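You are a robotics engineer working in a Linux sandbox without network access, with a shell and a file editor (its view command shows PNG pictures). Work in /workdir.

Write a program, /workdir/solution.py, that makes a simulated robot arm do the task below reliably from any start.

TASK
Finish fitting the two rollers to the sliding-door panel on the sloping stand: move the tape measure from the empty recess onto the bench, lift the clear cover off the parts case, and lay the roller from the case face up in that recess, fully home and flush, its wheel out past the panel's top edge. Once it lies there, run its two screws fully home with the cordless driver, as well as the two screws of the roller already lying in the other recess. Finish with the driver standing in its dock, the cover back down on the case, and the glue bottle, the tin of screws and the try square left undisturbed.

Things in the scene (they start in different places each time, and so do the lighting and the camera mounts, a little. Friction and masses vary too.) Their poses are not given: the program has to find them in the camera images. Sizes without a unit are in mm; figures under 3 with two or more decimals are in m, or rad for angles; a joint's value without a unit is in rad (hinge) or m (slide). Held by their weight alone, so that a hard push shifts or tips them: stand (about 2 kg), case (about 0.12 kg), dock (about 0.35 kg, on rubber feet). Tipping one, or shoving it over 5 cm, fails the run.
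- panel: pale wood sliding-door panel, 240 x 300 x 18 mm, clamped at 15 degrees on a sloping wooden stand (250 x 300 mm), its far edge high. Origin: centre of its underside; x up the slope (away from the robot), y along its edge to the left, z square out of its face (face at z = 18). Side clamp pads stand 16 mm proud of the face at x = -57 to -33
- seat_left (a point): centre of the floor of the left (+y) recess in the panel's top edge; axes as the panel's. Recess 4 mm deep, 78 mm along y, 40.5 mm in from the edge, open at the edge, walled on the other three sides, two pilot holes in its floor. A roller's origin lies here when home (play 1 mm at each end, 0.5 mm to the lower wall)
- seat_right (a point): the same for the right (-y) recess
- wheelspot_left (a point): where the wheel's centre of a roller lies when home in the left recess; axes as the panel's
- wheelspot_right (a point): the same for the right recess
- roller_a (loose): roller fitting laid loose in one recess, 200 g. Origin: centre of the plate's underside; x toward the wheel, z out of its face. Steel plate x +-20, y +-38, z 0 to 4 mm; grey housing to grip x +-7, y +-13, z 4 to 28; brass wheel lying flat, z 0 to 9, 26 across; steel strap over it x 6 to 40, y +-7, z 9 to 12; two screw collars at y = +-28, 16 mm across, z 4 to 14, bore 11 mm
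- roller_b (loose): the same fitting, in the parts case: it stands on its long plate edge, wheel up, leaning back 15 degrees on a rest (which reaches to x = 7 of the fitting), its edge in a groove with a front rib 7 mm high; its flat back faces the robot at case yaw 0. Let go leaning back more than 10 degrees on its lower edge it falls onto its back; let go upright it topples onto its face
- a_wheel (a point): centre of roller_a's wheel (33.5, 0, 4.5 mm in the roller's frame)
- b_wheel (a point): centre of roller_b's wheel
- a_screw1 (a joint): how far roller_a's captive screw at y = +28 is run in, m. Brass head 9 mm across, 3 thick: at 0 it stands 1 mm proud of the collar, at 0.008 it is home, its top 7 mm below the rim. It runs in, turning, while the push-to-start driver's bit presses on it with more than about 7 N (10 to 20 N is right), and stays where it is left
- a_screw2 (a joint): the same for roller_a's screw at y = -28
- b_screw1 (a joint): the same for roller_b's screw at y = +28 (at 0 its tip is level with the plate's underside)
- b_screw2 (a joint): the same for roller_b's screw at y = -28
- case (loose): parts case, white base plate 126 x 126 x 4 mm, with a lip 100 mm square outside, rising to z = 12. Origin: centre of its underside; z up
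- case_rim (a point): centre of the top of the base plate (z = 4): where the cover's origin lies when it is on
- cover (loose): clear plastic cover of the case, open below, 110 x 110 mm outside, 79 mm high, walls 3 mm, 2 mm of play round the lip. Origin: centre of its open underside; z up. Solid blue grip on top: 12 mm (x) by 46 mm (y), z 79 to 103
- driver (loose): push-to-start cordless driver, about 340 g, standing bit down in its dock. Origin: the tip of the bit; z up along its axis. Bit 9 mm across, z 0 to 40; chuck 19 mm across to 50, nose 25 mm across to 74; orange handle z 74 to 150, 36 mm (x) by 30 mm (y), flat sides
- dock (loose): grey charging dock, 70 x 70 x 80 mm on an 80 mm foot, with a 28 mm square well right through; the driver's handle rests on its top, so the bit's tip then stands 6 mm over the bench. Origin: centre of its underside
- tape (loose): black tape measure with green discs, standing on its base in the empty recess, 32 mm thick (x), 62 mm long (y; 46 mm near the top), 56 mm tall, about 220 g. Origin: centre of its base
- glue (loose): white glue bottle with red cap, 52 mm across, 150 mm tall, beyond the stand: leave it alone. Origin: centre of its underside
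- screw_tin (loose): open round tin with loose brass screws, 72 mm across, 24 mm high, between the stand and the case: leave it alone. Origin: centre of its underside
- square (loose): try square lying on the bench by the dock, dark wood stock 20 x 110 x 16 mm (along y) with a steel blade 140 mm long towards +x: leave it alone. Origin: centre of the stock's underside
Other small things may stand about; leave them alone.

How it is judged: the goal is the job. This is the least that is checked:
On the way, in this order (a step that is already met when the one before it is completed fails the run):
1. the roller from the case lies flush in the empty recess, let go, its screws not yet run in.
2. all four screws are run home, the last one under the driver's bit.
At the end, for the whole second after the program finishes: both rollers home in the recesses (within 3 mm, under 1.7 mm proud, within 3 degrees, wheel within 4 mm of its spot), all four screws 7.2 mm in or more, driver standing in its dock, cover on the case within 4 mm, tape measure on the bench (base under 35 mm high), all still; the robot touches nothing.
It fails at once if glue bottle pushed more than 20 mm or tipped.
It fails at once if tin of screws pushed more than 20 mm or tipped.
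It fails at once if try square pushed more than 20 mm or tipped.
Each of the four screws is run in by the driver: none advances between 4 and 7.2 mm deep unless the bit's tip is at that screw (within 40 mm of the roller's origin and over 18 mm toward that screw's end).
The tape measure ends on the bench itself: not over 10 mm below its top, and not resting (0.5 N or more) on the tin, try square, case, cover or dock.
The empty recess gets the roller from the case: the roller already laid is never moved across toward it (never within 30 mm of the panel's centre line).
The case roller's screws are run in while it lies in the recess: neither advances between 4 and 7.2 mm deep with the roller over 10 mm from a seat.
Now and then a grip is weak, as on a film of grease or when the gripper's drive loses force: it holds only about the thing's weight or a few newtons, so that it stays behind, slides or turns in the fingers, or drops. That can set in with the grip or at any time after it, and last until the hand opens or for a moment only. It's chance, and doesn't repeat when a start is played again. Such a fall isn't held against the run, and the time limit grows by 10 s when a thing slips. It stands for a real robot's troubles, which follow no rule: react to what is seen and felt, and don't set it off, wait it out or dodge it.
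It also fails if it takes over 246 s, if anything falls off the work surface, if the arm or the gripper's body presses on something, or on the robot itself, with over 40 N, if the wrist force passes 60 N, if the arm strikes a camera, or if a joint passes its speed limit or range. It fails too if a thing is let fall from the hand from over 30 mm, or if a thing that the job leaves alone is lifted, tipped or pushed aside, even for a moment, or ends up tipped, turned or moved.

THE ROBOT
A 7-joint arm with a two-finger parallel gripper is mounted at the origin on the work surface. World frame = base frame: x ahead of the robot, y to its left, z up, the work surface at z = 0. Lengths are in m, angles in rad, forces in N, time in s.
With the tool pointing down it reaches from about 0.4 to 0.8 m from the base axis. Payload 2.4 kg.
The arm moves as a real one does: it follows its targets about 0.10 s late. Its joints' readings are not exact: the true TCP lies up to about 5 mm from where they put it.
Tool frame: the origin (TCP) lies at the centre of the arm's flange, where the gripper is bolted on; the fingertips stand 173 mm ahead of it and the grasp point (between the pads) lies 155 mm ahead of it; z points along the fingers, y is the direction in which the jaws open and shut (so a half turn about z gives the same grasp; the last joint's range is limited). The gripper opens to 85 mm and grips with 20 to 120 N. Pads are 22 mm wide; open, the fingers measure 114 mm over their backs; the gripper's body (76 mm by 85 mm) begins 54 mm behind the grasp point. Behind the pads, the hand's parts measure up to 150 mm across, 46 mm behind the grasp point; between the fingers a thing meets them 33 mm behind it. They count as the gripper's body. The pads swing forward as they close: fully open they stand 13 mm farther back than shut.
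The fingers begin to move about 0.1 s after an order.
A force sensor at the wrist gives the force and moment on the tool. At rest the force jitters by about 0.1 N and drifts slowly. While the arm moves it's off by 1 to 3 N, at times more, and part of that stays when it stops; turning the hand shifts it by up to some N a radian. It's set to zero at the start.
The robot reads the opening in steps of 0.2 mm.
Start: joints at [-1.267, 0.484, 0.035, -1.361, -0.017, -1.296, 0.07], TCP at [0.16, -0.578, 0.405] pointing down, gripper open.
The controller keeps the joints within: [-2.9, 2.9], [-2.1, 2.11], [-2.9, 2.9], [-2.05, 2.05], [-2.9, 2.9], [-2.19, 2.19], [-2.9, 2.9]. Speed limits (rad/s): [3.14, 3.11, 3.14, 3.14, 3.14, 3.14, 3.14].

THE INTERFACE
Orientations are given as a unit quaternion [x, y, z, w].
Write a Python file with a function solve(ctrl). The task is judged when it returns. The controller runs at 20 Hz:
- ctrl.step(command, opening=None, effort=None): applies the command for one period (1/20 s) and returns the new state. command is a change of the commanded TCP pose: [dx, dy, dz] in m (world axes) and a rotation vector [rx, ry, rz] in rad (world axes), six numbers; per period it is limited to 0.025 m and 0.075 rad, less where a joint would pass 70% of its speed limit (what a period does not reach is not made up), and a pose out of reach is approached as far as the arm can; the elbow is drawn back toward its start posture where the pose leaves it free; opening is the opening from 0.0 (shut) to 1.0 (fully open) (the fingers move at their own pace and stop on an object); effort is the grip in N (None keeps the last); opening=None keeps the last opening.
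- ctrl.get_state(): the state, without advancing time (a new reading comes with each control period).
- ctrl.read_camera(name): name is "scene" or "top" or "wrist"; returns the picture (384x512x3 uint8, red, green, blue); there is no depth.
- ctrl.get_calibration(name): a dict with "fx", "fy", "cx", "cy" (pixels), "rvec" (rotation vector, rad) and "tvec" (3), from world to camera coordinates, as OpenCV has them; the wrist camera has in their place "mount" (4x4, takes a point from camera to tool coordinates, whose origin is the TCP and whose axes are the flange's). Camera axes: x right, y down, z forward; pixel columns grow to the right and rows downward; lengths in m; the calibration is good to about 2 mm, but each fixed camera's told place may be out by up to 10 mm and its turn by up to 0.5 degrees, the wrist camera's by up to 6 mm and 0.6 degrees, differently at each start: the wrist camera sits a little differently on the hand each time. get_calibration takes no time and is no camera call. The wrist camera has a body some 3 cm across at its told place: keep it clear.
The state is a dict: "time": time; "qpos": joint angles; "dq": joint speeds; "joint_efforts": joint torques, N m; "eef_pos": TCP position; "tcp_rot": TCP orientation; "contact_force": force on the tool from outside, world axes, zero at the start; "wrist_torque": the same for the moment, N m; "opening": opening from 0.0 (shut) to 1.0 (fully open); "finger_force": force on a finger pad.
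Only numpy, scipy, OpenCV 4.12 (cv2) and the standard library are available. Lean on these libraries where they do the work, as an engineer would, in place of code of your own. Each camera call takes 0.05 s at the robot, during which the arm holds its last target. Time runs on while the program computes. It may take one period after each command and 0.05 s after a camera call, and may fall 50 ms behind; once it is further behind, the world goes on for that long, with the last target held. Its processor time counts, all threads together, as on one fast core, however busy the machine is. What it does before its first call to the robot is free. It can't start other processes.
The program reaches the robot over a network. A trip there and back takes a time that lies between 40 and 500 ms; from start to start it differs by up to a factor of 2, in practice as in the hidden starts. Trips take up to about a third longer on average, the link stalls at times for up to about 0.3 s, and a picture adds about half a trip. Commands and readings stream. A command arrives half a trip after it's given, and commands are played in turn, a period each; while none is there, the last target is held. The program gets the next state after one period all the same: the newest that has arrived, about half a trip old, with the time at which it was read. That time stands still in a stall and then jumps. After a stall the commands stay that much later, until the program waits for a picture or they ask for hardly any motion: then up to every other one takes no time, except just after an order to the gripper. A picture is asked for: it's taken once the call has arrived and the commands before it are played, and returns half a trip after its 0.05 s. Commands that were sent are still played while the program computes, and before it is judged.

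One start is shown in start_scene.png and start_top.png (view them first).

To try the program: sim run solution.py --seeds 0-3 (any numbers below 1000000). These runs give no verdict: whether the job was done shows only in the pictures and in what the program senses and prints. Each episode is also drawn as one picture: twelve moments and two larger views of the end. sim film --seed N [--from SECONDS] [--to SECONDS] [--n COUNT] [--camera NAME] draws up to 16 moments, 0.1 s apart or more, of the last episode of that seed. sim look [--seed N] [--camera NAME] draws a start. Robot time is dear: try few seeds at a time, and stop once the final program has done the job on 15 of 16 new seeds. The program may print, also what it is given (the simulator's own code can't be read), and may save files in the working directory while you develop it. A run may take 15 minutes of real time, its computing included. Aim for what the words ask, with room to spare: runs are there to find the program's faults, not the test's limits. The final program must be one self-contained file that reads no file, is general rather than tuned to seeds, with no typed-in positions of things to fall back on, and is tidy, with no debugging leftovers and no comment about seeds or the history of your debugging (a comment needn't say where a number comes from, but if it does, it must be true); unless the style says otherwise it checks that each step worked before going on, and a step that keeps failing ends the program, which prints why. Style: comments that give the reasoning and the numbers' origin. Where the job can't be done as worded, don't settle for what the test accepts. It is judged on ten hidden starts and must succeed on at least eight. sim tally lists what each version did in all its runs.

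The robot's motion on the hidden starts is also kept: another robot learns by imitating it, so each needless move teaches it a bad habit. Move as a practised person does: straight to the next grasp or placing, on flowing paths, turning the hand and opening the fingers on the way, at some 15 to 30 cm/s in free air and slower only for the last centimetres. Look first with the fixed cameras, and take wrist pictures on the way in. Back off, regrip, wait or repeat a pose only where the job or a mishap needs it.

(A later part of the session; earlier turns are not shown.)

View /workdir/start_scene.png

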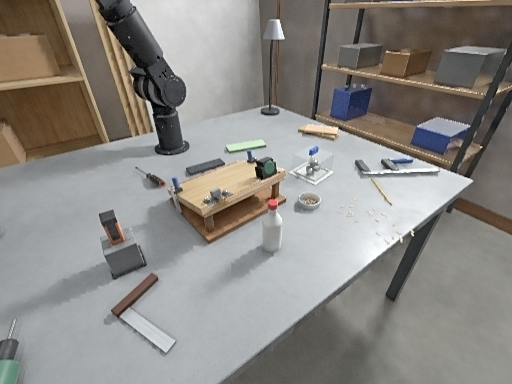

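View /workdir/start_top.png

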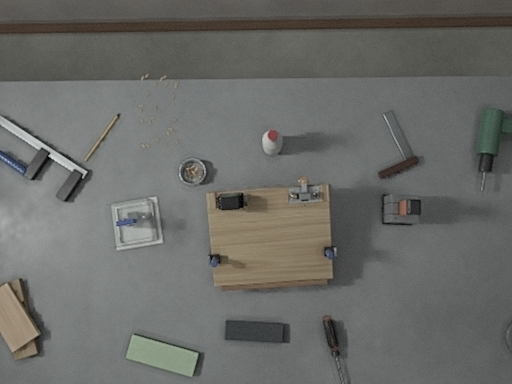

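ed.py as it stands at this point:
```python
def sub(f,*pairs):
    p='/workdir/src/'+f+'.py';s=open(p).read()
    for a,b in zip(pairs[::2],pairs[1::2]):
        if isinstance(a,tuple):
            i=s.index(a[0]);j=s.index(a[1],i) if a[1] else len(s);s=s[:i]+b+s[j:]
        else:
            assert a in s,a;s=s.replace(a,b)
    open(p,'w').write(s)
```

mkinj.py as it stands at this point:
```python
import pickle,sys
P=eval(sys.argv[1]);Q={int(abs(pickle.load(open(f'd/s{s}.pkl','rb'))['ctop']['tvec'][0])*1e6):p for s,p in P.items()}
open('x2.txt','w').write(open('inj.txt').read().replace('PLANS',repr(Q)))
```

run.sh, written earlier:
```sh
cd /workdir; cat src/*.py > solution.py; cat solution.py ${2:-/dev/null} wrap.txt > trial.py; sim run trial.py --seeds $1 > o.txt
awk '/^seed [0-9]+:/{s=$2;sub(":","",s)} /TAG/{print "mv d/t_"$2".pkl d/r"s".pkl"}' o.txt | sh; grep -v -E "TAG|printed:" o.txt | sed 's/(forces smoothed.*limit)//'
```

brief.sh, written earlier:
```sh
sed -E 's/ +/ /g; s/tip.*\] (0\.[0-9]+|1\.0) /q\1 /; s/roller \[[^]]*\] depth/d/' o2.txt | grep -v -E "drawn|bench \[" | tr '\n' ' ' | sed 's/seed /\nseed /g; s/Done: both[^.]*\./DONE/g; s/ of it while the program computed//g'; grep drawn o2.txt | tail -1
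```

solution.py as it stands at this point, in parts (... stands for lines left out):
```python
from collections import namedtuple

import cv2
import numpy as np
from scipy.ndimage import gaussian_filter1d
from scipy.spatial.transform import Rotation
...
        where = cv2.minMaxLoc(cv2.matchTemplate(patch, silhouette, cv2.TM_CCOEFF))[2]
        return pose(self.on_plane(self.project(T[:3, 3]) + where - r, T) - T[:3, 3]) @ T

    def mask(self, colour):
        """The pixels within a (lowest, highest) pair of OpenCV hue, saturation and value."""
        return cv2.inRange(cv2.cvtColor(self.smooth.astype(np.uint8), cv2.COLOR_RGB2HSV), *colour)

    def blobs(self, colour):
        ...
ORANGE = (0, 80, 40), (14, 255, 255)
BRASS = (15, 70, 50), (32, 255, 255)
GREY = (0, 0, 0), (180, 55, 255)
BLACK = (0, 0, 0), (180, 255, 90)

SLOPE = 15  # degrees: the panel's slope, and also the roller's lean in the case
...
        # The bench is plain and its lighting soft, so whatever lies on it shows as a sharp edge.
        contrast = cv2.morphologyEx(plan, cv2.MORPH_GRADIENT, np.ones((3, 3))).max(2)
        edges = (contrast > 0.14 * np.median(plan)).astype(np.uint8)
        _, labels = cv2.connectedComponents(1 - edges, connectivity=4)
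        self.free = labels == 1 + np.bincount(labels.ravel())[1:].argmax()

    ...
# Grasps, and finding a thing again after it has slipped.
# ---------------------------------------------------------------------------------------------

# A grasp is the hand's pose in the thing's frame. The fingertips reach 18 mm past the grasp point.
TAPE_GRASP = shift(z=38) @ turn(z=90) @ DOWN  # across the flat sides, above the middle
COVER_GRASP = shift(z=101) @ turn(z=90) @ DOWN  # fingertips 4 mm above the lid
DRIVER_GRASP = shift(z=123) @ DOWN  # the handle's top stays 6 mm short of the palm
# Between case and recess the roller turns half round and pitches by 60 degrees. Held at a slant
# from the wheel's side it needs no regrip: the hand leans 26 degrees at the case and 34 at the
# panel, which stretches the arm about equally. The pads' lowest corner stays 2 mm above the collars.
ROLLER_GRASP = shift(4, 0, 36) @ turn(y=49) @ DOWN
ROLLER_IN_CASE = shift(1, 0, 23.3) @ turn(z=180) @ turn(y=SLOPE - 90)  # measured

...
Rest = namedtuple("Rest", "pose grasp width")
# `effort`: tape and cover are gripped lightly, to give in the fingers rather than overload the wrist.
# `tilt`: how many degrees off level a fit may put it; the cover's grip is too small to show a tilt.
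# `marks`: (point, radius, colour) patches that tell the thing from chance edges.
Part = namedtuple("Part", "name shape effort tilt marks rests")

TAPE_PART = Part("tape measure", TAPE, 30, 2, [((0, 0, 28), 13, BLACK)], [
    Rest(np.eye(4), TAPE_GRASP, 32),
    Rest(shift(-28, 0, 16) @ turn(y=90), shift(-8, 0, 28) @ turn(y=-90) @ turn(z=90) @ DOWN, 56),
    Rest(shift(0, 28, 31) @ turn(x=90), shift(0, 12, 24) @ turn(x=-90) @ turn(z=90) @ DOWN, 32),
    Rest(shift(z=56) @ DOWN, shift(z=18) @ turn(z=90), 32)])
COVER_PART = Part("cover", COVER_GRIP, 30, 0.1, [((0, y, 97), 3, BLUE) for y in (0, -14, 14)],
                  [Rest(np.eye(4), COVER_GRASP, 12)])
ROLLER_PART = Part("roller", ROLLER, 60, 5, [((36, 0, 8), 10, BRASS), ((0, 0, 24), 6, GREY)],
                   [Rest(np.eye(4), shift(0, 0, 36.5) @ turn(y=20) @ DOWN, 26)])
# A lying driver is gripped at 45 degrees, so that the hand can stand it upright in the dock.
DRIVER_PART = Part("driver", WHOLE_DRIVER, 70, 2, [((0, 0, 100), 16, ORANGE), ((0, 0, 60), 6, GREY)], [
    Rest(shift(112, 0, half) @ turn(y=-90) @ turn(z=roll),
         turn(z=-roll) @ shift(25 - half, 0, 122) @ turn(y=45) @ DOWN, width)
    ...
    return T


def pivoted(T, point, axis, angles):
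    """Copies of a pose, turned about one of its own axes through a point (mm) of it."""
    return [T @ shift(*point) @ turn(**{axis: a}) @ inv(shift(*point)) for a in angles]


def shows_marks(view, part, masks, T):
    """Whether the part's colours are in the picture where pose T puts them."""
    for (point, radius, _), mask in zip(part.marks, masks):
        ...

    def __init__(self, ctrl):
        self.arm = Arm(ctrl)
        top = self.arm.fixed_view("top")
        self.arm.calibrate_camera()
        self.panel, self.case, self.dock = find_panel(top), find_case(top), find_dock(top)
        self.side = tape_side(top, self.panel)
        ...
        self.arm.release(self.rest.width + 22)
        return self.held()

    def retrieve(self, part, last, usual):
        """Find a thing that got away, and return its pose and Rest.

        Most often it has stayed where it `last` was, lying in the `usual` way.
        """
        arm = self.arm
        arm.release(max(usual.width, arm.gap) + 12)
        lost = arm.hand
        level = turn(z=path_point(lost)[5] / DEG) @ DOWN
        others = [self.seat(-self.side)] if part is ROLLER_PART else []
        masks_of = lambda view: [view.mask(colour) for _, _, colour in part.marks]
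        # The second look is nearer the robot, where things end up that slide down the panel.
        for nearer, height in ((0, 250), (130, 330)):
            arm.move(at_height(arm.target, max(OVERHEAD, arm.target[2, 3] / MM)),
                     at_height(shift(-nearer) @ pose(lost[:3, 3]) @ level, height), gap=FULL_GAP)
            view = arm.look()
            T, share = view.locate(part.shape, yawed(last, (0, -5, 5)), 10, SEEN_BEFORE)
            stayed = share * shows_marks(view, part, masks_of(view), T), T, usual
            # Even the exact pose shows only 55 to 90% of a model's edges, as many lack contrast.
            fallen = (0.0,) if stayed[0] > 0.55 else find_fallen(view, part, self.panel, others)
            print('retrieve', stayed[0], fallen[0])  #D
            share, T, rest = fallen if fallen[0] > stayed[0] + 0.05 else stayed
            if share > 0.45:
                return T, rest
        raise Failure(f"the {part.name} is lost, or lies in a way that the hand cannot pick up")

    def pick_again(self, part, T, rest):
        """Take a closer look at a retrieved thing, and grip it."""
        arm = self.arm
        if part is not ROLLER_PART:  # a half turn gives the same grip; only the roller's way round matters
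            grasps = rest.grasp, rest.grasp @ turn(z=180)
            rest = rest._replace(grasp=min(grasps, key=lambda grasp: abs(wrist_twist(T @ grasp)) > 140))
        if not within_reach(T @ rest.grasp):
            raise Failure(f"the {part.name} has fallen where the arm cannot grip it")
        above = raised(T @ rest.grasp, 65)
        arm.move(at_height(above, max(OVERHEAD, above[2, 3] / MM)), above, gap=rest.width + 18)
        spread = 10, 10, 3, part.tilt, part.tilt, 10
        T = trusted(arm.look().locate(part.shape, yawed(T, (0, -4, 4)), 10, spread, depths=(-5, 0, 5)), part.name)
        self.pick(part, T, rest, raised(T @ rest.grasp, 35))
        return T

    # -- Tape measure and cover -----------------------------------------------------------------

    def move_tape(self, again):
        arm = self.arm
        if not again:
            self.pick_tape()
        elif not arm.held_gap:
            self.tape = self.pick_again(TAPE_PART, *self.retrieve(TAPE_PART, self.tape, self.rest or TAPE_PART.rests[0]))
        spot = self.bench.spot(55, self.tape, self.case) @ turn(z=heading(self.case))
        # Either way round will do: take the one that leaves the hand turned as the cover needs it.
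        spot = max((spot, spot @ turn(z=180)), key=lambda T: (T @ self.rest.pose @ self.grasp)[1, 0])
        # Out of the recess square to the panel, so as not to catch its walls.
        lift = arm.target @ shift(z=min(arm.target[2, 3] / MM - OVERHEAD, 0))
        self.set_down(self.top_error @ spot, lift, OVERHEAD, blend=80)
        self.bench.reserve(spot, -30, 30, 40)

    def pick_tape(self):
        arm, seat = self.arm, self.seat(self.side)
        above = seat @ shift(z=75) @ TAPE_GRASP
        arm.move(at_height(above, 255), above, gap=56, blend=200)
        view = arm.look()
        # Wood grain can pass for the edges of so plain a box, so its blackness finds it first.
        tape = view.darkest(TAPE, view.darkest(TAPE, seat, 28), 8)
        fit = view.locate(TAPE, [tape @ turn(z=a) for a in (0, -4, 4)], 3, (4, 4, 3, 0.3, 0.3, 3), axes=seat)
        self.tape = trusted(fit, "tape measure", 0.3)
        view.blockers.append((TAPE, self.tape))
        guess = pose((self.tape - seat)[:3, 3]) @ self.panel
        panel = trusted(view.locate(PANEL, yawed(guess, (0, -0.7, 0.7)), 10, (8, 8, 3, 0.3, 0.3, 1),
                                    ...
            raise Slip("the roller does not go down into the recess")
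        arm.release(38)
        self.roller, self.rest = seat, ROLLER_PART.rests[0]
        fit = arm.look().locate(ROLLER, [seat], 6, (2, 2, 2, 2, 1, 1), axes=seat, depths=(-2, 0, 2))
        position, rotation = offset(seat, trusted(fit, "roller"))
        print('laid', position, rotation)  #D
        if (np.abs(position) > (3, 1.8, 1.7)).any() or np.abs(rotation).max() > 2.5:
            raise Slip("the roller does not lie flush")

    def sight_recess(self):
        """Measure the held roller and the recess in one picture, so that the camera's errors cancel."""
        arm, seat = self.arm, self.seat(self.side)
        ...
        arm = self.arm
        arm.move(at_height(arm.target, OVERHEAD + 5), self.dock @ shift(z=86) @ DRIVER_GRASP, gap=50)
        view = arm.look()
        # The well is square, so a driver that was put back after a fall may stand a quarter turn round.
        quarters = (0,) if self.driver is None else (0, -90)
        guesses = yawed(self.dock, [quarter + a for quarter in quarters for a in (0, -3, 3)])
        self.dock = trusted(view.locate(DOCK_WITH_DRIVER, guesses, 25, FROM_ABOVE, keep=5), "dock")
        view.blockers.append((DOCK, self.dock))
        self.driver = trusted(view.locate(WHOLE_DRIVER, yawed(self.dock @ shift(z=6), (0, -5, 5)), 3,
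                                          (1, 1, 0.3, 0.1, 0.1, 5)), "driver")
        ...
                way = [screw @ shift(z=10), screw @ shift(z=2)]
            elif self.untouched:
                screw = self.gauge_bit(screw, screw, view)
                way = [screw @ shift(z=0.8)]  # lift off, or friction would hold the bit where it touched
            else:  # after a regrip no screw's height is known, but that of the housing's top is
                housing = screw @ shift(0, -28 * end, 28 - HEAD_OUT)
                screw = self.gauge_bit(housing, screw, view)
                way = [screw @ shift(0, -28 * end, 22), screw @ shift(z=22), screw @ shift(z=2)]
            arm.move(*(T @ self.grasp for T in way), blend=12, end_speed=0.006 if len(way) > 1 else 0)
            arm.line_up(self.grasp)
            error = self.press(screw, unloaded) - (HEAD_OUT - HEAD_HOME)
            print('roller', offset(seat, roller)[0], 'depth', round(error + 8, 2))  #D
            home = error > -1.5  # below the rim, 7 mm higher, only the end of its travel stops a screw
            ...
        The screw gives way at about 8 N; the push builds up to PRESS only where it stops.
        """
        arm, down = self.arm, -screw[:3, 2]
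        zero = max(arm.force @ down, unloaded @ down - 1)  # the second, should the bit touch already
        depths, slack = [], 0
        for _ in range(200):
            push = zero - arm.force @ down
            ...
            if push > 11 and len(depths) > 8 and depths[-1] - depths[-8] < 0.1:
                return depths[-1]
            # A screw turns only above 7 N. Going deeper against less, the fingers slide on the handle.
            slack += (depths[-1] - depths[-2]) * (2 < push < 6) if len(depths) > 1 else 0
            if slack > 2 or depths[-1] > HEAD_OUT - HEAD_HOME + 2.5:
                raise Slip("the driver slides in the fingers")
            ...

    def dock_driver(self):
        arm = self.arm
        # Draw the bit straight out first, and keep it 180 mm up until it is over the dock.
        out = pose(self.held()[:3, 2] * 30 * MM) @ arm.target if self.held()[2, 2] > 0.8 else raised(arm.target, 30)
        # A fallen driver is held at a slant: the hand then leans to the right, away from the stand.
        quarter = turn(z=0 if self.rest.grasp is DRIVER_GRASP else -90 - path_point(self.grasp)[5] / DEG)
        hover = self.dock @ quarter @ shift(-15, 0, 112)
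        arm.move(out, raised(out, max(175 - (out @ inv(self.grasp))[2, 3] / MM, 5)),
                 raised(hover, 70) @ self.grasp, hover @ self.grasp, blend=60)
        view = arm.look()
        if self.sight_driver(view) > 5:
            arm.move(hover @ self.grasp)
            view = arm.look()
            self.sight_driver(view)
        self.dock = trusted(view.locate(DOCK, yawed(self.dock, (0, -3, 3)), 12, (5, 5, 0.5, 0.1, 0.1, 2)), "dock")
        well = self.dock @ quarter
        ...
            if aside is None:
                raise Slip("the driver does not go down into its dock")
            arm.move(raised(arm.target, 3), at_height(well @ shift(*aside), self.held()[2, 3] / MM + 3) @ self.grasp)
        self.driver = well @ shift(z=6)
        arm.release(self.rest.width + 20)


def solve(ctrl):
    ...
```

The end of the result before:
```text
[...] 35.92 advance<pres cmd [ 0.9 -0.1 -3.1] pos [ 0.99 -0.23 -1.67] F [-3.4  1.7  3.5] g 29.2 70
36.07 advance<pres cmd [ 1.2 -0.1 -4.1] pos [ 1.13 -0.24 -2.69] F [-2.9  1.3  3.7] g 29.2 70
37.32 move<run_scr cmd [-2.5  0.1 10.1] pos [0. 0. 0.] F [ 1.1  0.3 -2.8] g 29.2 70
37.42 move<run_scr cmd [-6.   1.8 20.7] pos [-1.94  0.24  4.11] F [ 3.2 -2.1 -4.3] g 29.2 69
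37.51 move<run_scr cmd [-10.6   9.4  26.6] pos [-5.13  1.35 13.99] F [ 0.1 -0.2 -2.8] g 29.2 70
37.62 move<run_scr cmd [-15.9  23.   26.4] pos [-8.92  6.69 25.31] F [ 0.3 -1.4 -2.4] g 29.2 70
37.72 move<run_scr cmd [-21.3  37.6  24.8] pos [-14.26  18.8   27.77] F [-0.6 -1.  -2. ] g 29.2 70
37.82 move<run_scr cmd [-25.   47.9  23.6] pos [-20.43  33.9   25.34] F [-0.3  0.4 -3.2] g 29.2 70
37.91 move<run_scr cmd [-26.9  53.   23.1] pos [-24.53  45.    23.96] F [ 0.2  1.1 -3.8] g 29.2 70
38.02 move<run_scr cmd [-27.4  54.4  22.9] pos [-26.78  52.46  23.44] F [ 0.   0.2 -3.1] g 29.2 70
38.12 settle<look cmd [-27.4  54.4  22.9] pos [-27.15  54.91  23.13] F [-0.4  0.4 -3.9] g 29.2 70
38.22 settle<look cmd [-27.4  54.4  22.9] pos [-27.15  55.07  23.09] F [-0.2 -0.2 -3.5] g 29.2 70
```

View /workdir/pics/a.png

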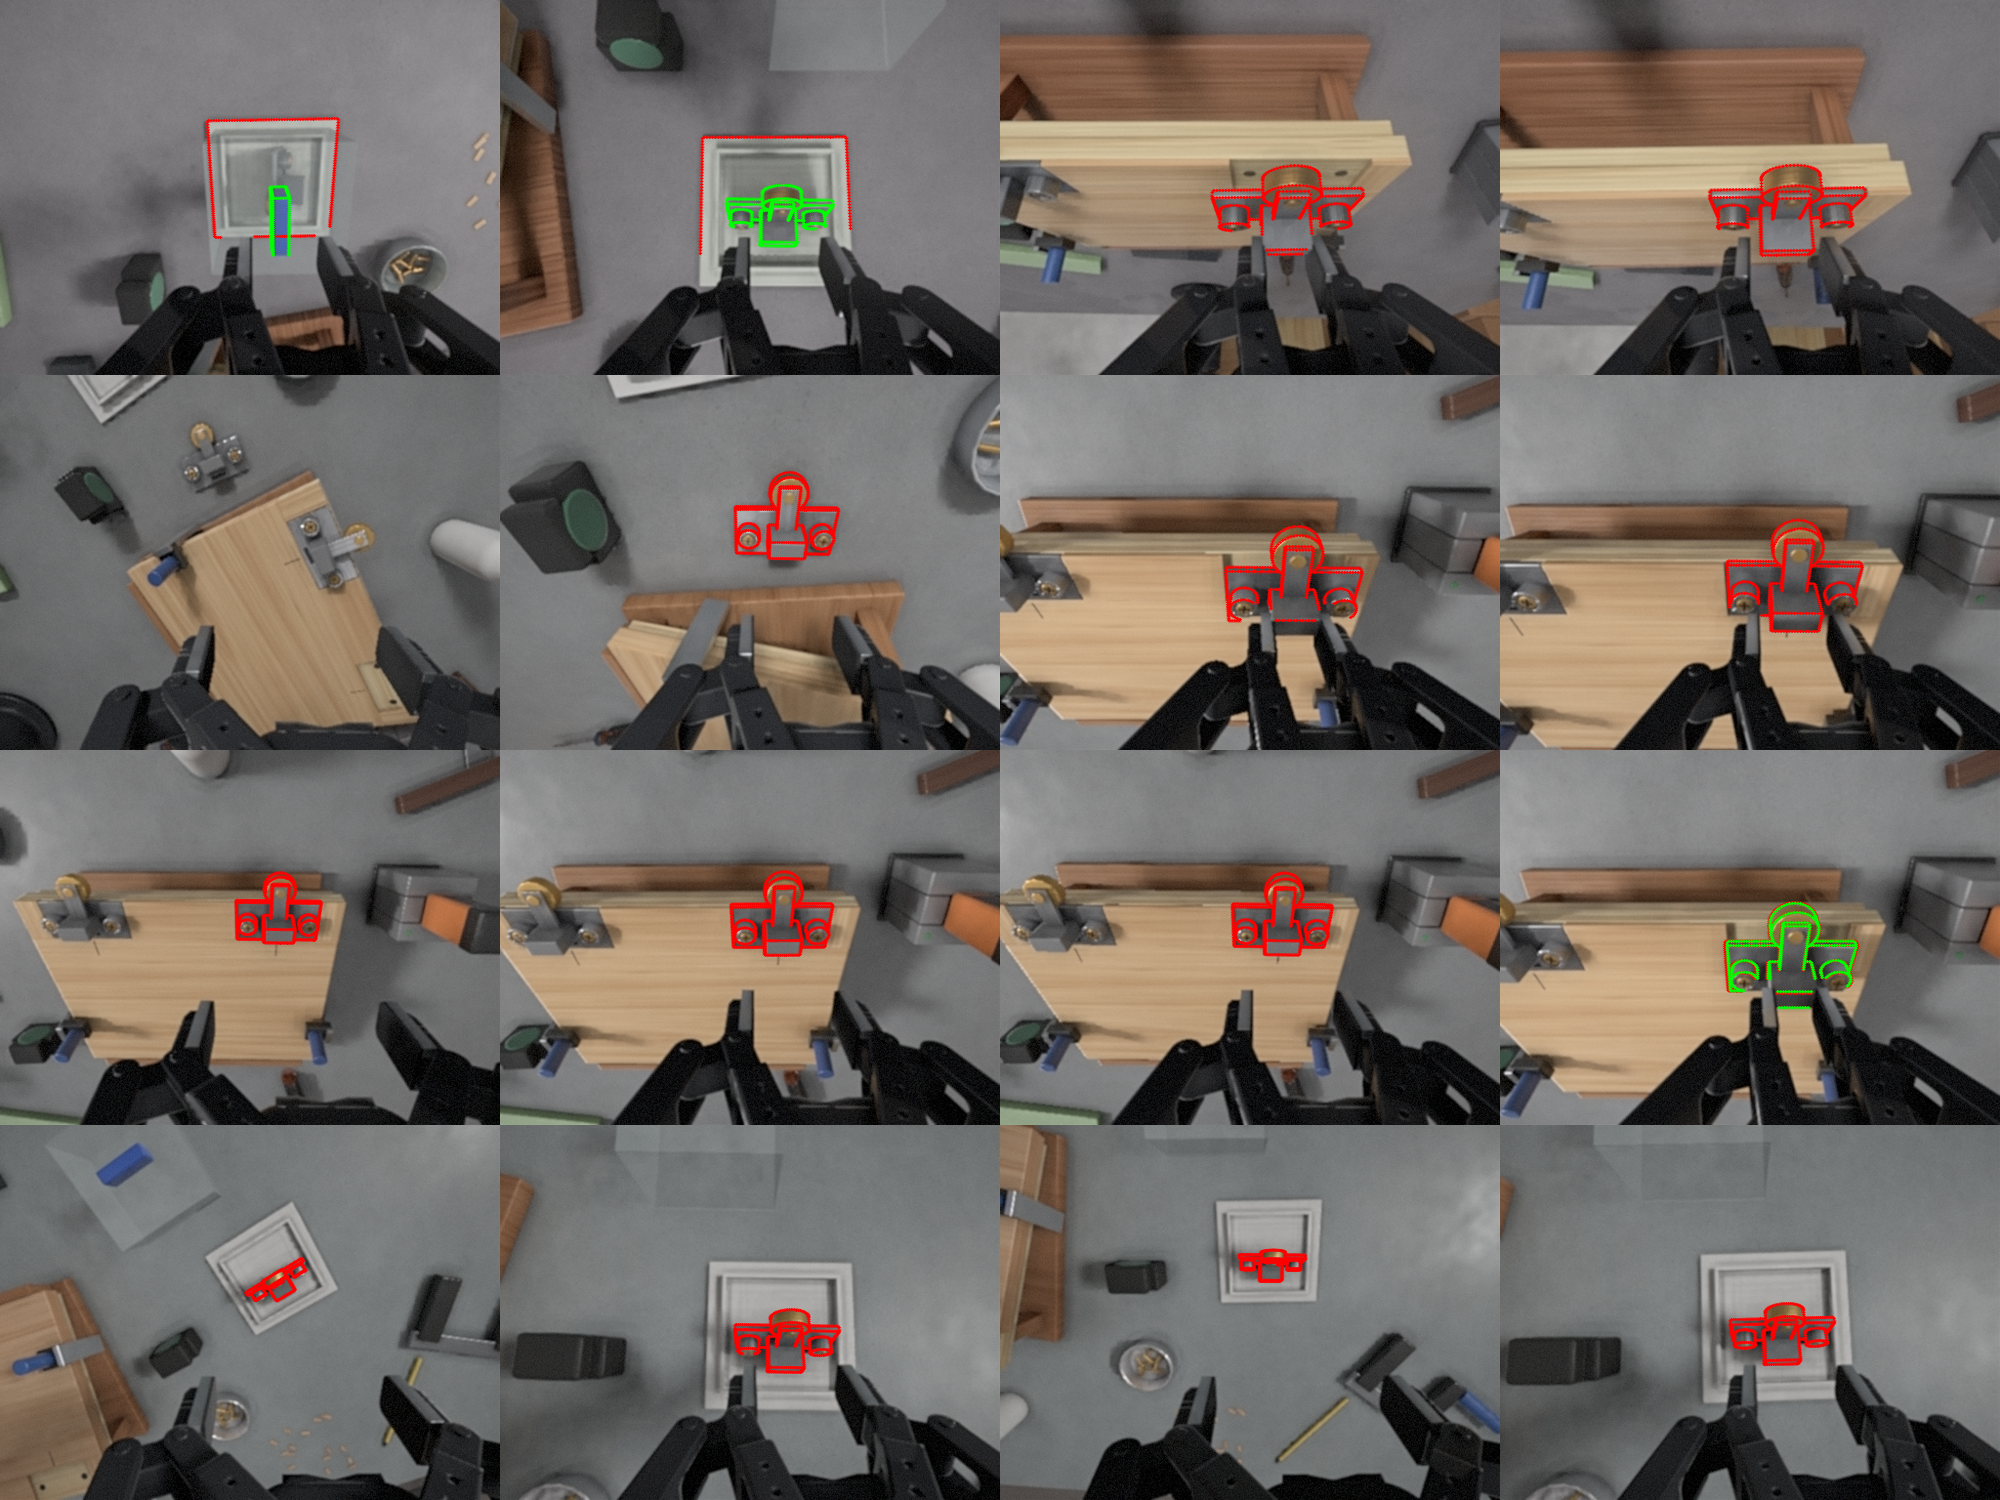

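```bash
cd /workdir; sim film --seed 1 --from 8 --to 29.7 --n 8 --camera wrist; sim film --seed 3 --from 37.4 --to 38.2 --n 4 --camera scene; python3 - <<'E'
import glob,os,cv2,numpy as np
f=sorted(glob.glob('/workdir/pics/film*'),key=os.path.getmtime)[-2:];a=[cv2.imread(x) for x in f];a=[cv2.resize(x,(1500,x.shape[0]*1500//x.shape[1])) for x in a];cv2.imwrite('/workdir/pics/a.png',np.vstack(a))
E
```

View /workdir/pics/a.png

```text
picture: /workdir/pics/part_0_1.png
picture: /workdir/pics/part_1_3.png
```

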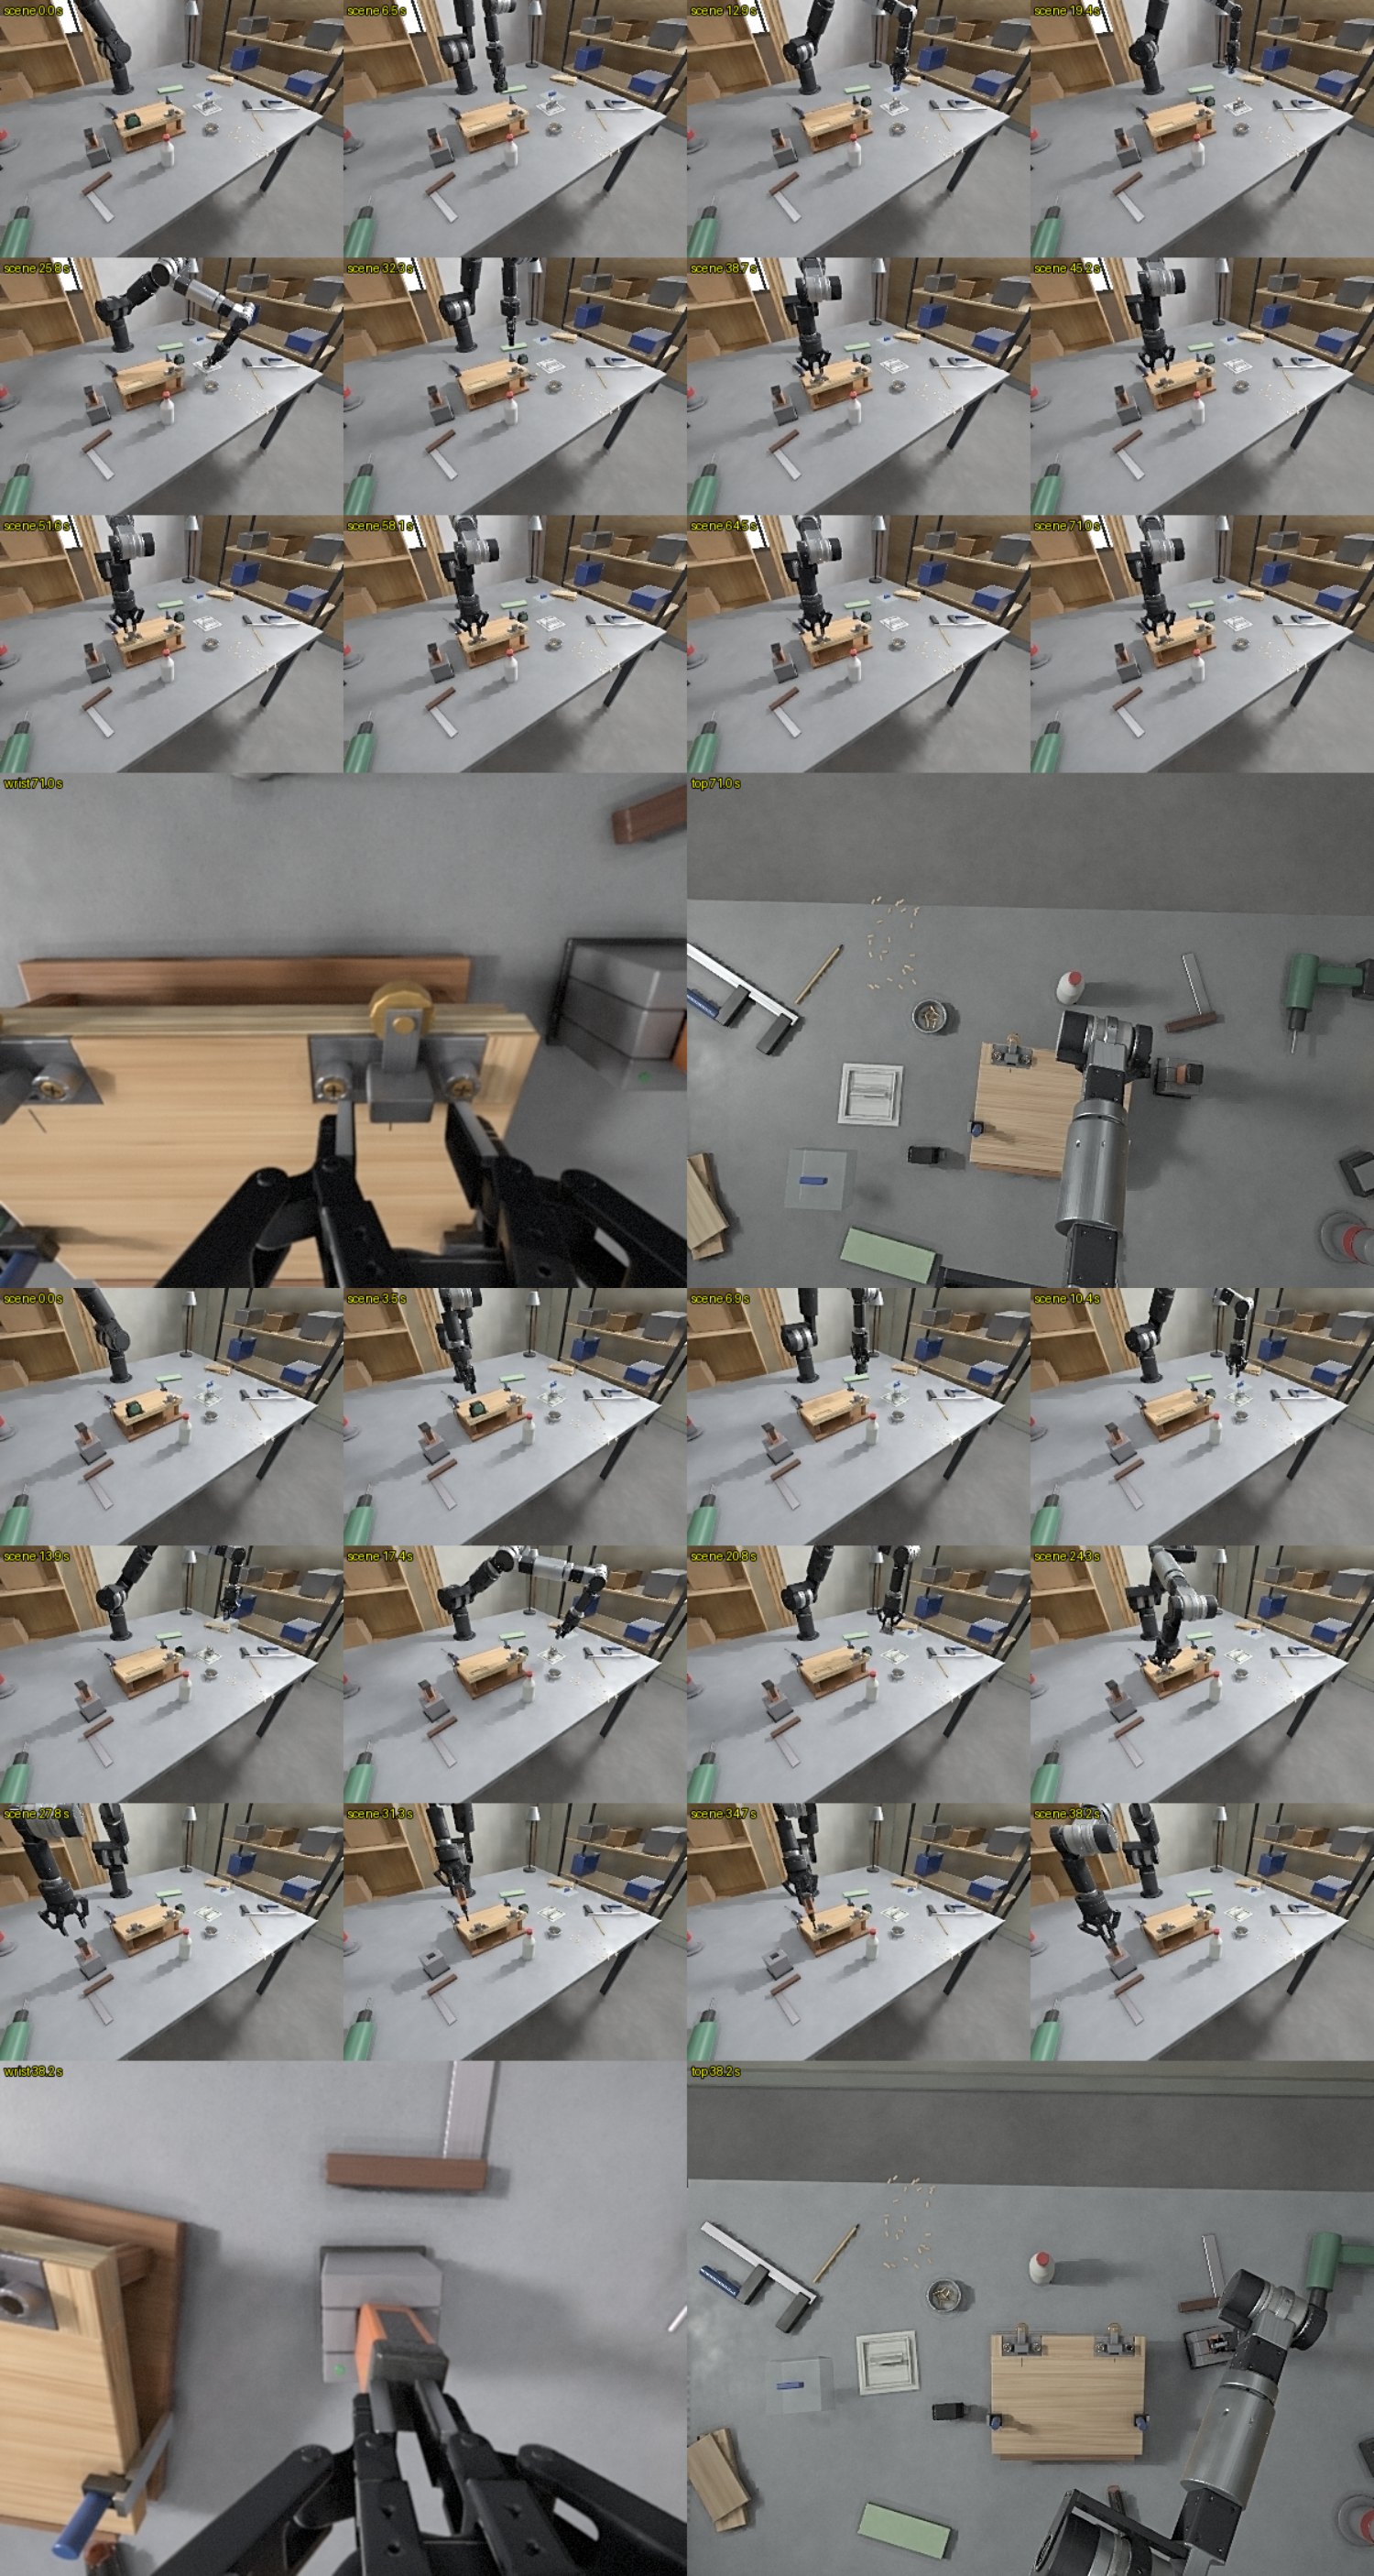

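View /workdir/pics/part_0_1.png

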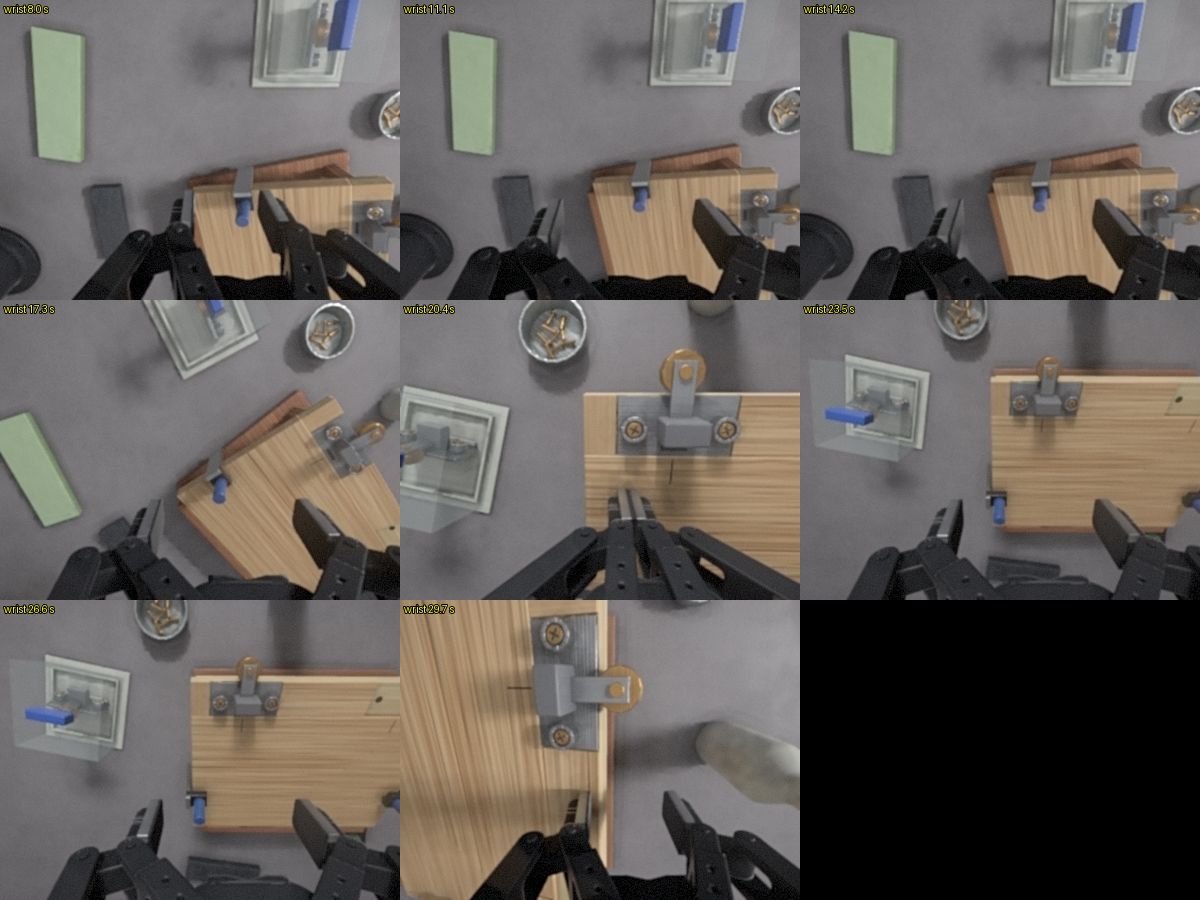

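```bash
cd /workdir; export OPENBLAS_NUM_THREADS=1; python3 - <<'E'
from ed import sub
sub('b_models',"(180, 255, 90)","(180, 255, 85)")
sub('e_job',
"The fingertips reach 18 mm past the grasp point.","The fingertips reach 18 mm past the grasp point,\n# which the calibrated wrist camera shows as 15 mm.",
"COVER_GRASP = shift(z=101) @ turn(z=90) @ DOWN  # fingertips 4 mm above the lid","COVER_GRASP = shift(z=99) @ turn(z=90) @ DOWN  # fingertips 5 mm above the lid",
"# the handle's top stays 6 mm short of the palm","# the handle's top stays some 6 mm short of the palm",
"shift(4, 0, 36) @ turn(y=49)","shift(2.5, 0, 34) @ turn(y=49)",
"# `marks`: (point, radius, colour) patches that tell the thing from chance edges.","# `marks`: (point, radius, colour, least share) patches that tell the thing from chance edges.",
"[((0, 0, 28), 13, BLACK)]","[((0, y, 28), 8, BLACK, 0.8) for y in (0, -14, 14)]",
"3, BLUE) for","3, BLUE, 0.7) for",
'''[((36, 0, 8), 10, BRASS), ((0, 0, 24), 6, GREY)],
                   [Rest(np.eye(4), shift(0, 0, 36.5)''','''[((0, 0, 22), 6, GREY, 0.7), ((36, 0, 8), 10, BRASS, 0.2)],
                   [Rest(np.eye(4), shift(0, 0, 34)''',
"[((0, 0, 100), 16, ORANGE), ((0, 0, 60), 6, GREY)]","[((0, 0, 100), 15, ORANGE, 0.2), ((0, 0, 60), 6, BLACK, 0.4)]",
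("def shows_marks","# ------"),'''def shows_marks(view, part, T):
    """Whether the part's colours are in the picture, clear of the hand, where pose T puts them."""
    eye = view.camera[:3, 3]
    for point, radius, colour, least in part.marks:
        centre = apply(T, np.array(point) * MM)
        u, v = np.rint(view.project(centre)).astype(int)
        r = int(radius * MM * view.focal[0] / np.linalg.norm(centre - eye))
        patch = view.mask(colour)[max(v - r, 0):max(v + r + 1, 0), max(u - r, 0):max(u + r + 1, 0)]
        hidden = any(shape.hides(apply(inv(P), [centre]), apply(inv(P), eye))[0] for shape, P in view.blockers)
        if hidden or np.count_nonzero(patch) < least * (2 * r + 1) ** 2:
            return False
    return True


def support_under(view, pixel, panel):
    """The pose of the spot on the panel's face, or else on the bench, that a pixel shows."""
    face = panel @ shift(z=18)
    on_panel = (np.abs(apply(inv(face), view.on_plane(pixel, face))[:2]) < (0.13, 0.15)).all()
    support = face if on_panel else shift(z=BENCH_READING)
    return pose(view.on_plane(pixel, support) - support[:3, 3]) @ support


def changed_spots(before, now, colour, panel):
    """The spots where two overhead pictures differ and the colour shows in the second."""
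    gain = np.median(before.smooth, axis=(0, 1)) / np.median(now.smooth, axis=(0, 1))
    changed = (np.abs(now.smooth * gain - before.smooth).max(2) > 18).astype(np.uint8)  # well above the noise
    count, labels = cv2.connectedComponents(cv2.morphologyEx(changed, cv2.MORPH_CLOSE, np.ones((5, 5))))
    labels[now.mask(colour) == 0] = 0
    patches = [np.argwhere(labels == i)[:, ::-1] for i in np.flatnonzero(np.bincount(labels.ravel()) >= 25)[1:]]
    return [support_under(now, patch.mean(0), panel) for patch in patches]


def find_fallen(view, part, spot, heights):
    """Try every way of lying, and every yaw, on the part's colour near a spot of its support.

    `heights` are those above the support (mm) at which it may lie. Returns (share of edges, pose, Rest).
    """
    point, _, colour, _ = part.marks[0]
    mask = view.mask(colour)
    fits = [(0.0, None, None)]
    for x, y, height, rest in product((-30, 0, 30), (-30, 0, 30), heights, part.rests):
        mark = apply(rest.pose, np.array(point) * MM)
        anchor = spot @ shift(x, y, height) @ pose(mark * UP)
        if cv2.getRectSubPix(mask, (25, 25), view.project(anchor[:3, 3]).tolist()).mean() < 25:
            continue
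        guesses = [anchor @ turn(z=a) @ pose(-mark) @ rest.pose for a in range(0, 360, 10)]
        for i, start in view.search(part.shape, guesses, 20, 3):
            T, share = view.refine(part.shape, start, guesses[i], (20, 20, 1.5, part.tilt, part.tilt, 10), spot)
            if shows_marks(view, part, T):
                fits.append((share, T, rest))
    return max(fits, key=lambda fit: fit[0])


''',
"    count, labels = cv2.conn","    _, labels = cv2.conn",
'''        top = self.arm.fixed_view("top")
''','''        self.start = self.arm.hand  # from here the arm hides nothing from the overhead camera
        self.first_view = top = self.arm.fixed_view("top")
''',
("    def retrieve","    # -- Tape"),'''    def retrieve(self, part, last, usual):
        """Find a thing that got away, and return its pose and Rest.

        Most often it has stayed where it `last` was, lying in the `usual` way. If not, the arm
        moves aside and the overhead picture shows what has changed since the start.
        """
        arm = self.arm
        arm.release(max(usual.width, min(arm.gap, 70)) + 12)
        lost = arm.hand
        if apart(lost, last) < 150:
            view = self.look_down(last, 200 + last[2, 3] / MM / 2, path_point(lost)[5] / DEG)
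            T, share = view.locate(part.shape, yawed(last, (0, -5, 5)), 12, (6, 6, 0.5, 0.3, 0.3, 4))
            print('stayed', share, shows_marks(view, part, T))  #D
            if share > 0.5 and shows_marks(view, part, T):  # many edges lack contrast even at the exact pose
                return T, usual
        arm.move(at_height(arm.target, 260), self.start)
        arm.settle(1)
        marked = part.marks[0][2]
        spots = [self.top_error @ T for T in changed_spots(self.first_view, arm.fixed_view("top"), marked,
                                                            inv(self.top_error) @ self.panel)]
        # Changes where the other things were put are tried last.
        others = [T for T in (self.tape, self.cover, self.roller) if T is not None and T is not last]
        spots.sort(key=lambda spot: apart(spot, lost) + 1000 * any(apart(spot, T) < 45 for T in others))
        for spot in spots[:3]:
            view = self.look_down(spot, 200 + spot[2, 3] / MM / 2, np.arctan2(spot[1, 3], spot[0, 3]) / DEG + 90)
            # The case's plate and lip raise a thing by 4 to 12 mm.
            share, T, rest = find_fallen(view, part, spot, (0, 8) if apart(spot, self.case) < 90 else (0,))
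            print('fallen', spot[:3, 3] / MM, share)  #D
            if share > 0.55 and not (part is ROLLER_PART and apart(T, self.seat(-self.side)) < 20):
                return T, rest
        raise Failure(f"the {part.name} is lost, or lies in a way that the hand cannot pick up")

    def look_down(self, spot, height, yaw):
        """A wrist picture of a spot from `height` mm, the hand no nearer the base than it can reach."""
        place = spot[:3, 3] * max(1, 0.42 / np.hypot(*spot[:2, 3]))
        above = at_height(pose(place) @ turn(z=yaw) @ DOWN, height)
        if abs(wrist_twist(above)) > 150:
            above = above @ turn(z=np.sign(wrist_twist(above)) * 30)
        self.arm.move(at_height(self.arm.target, max(OVERHEAD, self.arm.target[2, 3] / MM)),
                      at_height(above, max(OVERHEAD, height)), above, gap=FULL_GAP)
        return self.arm.look()

    def pick_again(self, part, T, rest):
        """Take a closer look at a retrieved thing, and go in by touch, as it may lie among others."""
        arm = self.arm
        # A half turn gives the same grip; only the roller has to be held one way round.
        if part is not ROLLER_PART and abs(wrist_twist(T @ rest.grasp)) > 150:
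            rest = rest._replace(grasp=rest.grasp @ turn(z=180))
        if not within_reach(T @ rest.grasp):
            raise Failure(f"the {part.name} has fallen where the arm cannot grip it")
        above = raised(T @ rest.grasp @ shift(z=-25), 40)
        arm.move(at_height(above, max(arm.target[2, 3], above[2, 3]) / MM), above, gap=rest.width + 16)
        fit = arm.look().locate(part.shape, yawed(T, (0, -4, 4)), 8, (6, 6, 0.5, 0.3, 0.3, 5))
        T = trusted(fit, part.name)
        hand, inward = T @ rest.grasp, (T @ rest.grasp)[:3, 2]
        arm.move(hand @ shift(z=-30), speed=0.1, end_speed=0.015)
        # On a lying roller the open fingers go on until they meet its collars, which sets their depth.
        if arm.feel(inward, 36 if part is ROLLER_PART and T[2, 2] > 0.7 else 30, speed=15):
            arm.move(arm.target @ shift(z=-1.5))
        print('again', offset(hand, arm.target)[0])  #D
        self.grasp, self.rest = rest.grasp, rest
        if offset(hand, arm.target)[0][2] < -9:
            raise Slip("something is in the way of the fingers")
        arm.grip(rest.width, part.effort)
        return T

''',
'''            self.tape = self.pick_again(TAPE_PART, *self.retrieve(TAPE_PART, self.tape, self.rest or TAPE_PART.rests[0]))
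''','''            self.tape, self.rest = self.retrieve(TAPE_PART, self.tape, self.rest or TAPE_PART.rests[0])
            support = self.tape @ inv(self.rest.pose)
            if support[2, 3] < 10 * MM and apart(support, self.case) > 130:
                self.bench.reserve(support, -45, 45, 45)
                return  # it lies flat on the bench, out of the way
            self.tape = self.pick_again(TAPE_PART, self.tape, self.rest)
''',
"        self.set_down(self.top_error @ spot, lift","        self.tape = self.set_down(self.top_error @ spot, lift",
("        fit = arm.look().locate(ROLLER, [seat], 6","    def sight_recess"),'''        # Distance from the camera is measured poorly, so it is held fixed. A roller that rode up on
        # the 4 mm rim would still show, as a shift across the picture and a roll of 3 degrees.
        view = arm.look()
        roller = trusted(view.locate(ROLLER, [seat], 6, (3, 3, 0.3, 0.5, 1.5, 1.5), axes=view.camera), "roller")
        across = (roller - seat)[:3, 3] @ view.camera[:3, :2] / MM
        print('laid', across, offset(seat, roller)[1])  #D
        if np.abs(across).max() > 2 or np.abs(offset(seat, roller)[1]).max() > 2.2:
            raise Slip("the roller does not lie flush")

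''',
'''                way = [screw @ shift(z=0.8)]  # lift off, or friction would hold the bit where it touched
''','''                # If the aim has moved, lift off, or friction would hold the bit where it touched.
                way = [screw @ shift(z=1.5)] if np.linalg.norm(offset(screw, self.held())[0]) > 0.4 else []
''',
'''            arm.move(*(T @ self.grasp for T in way), blend=12, end_speed=0.006 if len(way) > 1 else 0)
            arm.line_up(self.grasp)
''','''            if way:
                arm.move(*(T @ self.grasp for T in way), blend=12)
                arm.line_up(self.grasp)
''',
"        zero = max(arm.force @ down, unloaded @ down - 1)  # the second, should the bit touch already\n","        zero = max(arm.force @ down, unloaded @ down)  # the second, should the bit touch already\n",
"(2 < push < 6)","(2 < push < 5.3)","push > 6","push > 5.3",
("        # Draw the bit straight out first","        view = arm.look()\n        if self.sight_driver(view) > 5"),'''        # A fallen driver is held at a slant: the hand then leans to the right, away from the stand.
        fallen = self.rest.grasp is not DRIVER_GRASP
        lean = -self.grasp[:3, 2]
        quarter = turn(z=(-90 - 90 * round(np.arctan2(lean[1], lean[0]) / DEG / 90)) * fallen)
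        # Draw the bit straight out first. Staying 70 mm above the dock for the look leaves room
        # for a driver that has slid down in the fingers.
        out = at_height(arm.target, 280) if fallen else pose(self.held()[:3, 2] * 60 * MM) @ arm.target
        hover = self.dock @ shift(z=150) @ quarter
        arm.move(out, raised(hover, 25) @ self.grasp, hover @ self.grasp, blend=60)
''',
"        self.driver = well @ shift(z=6)\n","        self.driver = well @ shift(z=6)\n        self.dock = well if abs(quarter[0, 1]) > 0.5 else self.dock  # its x axis follows the handle's long side\n",
'''        # The well is square, so a driver that was put back after a fall may stand a quarter turn round.
        quarters = (0,) if self.driver is None else (0, -90)
        guesses = yawed(self.dock, [quarter + a for quarter in quarters for a in (0, -3, 3)])
        self.dock = trusted(view.locate(DOCK_WITH_DRIVER, guesses, 25, FROM_ABOVE, keep=5), "dock")
''','''        self.dock = trusted(view.locate(DOCK_WITH_DRIVER, yawed(self.dock, (0, -3, 3)), 25, FROM_ABOVE, keep=5), "dock")
''',
"def pivoted",'''def apart(A, B):
    """Distance in mm, seen from above."""
    return np.linalg.norm((A - B)[:2, 3]) / MM


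def pivoted''')
sub('a_fit',"from collections import namedtuple\n","from collections import namedtuple\nfrom functools import cached_property\nfrom itertools import product\n",
"    def mask(self",'''    @cached_property
    def hsv(self):
        return cv2.cvtColor(self.smooth.astype(np.uint8), cv2.COLOR_RGB2HSV)

    def mask(self''',"cv2.inRange(cv2.cvtColor(self.smooth.astype(np.uint8), cv2.COLOR_RGB2HSV), *colour)","cv2.inRange(self.hsv, *colour)")
s=open('wrap.txt').read()
s=s.replace("    w=_W(ctrl);","    cal={n:ctrl.get_calibration(n) for n in('top','scene','wrist')};tag='%d'%(abs(cal['top']['tvec'][0])*1e7);print('TAG',tag)\n    w=_W(ctrl);").replace("        cal={n:ctrl.get_calibration(n) for n in('top','scene','wrist')};tag='%d'%(abs(cal['top']['tvec'][0])*1e7)\n","").replace("'wb'));print('TAG',tag)","'wb'))")
open('wrap.txt','w').write(s)
E
python3 mkinj.py "{0:dict(roller=[.45],driver=[12]),1:dict(tape=[1.0],driver=[1.3]),2:dict(cover=[None,.8],roller=[2.2]),3:dict(tape=[.6],driver=[.3])}"; sh run.sh 0-3 x2.txt > o2.txt; sh brief.sh
```

```text

seed 0: ran (38.07 s, 3.02 s)  peaks : {'wrist_N': 16.94, 'joint_speed': 0.38}  INJECTED roller 19.1  fit_roller, try 1, at 19.7 s: it slipped out of the fingers  stayed 0.5593869731800766 False  fallen [511.6 350.2 4. ] 0.0  fallen [367.3 231. 4. ] 0.0  fallen [360.5 185.5 4. ] 0.0  Stopped: the roller is lost, or lies in a way that the hand cannot pick up 
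seed 1: ran (21.07 s, 2.08 s)  peaks : {'wrist_N': 7.51, 'joint_speed': 0.41}  INJECTED tape 6.4  move_tape, try 1, at 7.2 s: it slipped out of the fingers  fallen [218.3 60.4 4. ] 0.3940520446096654  fallen [ 290.5 -173.3 4. ] 0.45925925925925926  Stopped: the tape measure is lost, or lies in a way that the hand cannot pick up 
seed 2: ran (35.1 s, 1.27 s)  peaks : {'wrist_N': 17.21, 'joint_speed': 0.44}  INJECTED roller 22.1  fit_roller, try 1, at 22.9 s: it slipped out of the fingers  fallen [ 591.6 -151.9 118.1] 0.0  fallen [598.1 3.3 115.9] 0.6358792184724689  fallen [605.8 60.5 116.5] 0.6613475177304965  Stopped: the roller is lost, or lies in a way that the hand cannot pick up 
seed 3: ran (16.31 s, 1.35 s)  peaks : {'wrist_N': 7.47, 'joint_speed': 0.25}  INJECTED tape 5.8  move_tape, try 1, at 6.4 s: it slipped out of the fingers  fallen [269. -52.5 4. ] 0.3274647887323944  Stopped: the tape measure is lost, or lies in a way that the hand cannot pick up 4 run seed 3 drawn, picture: /workdir/pics/film_45_3.png
```

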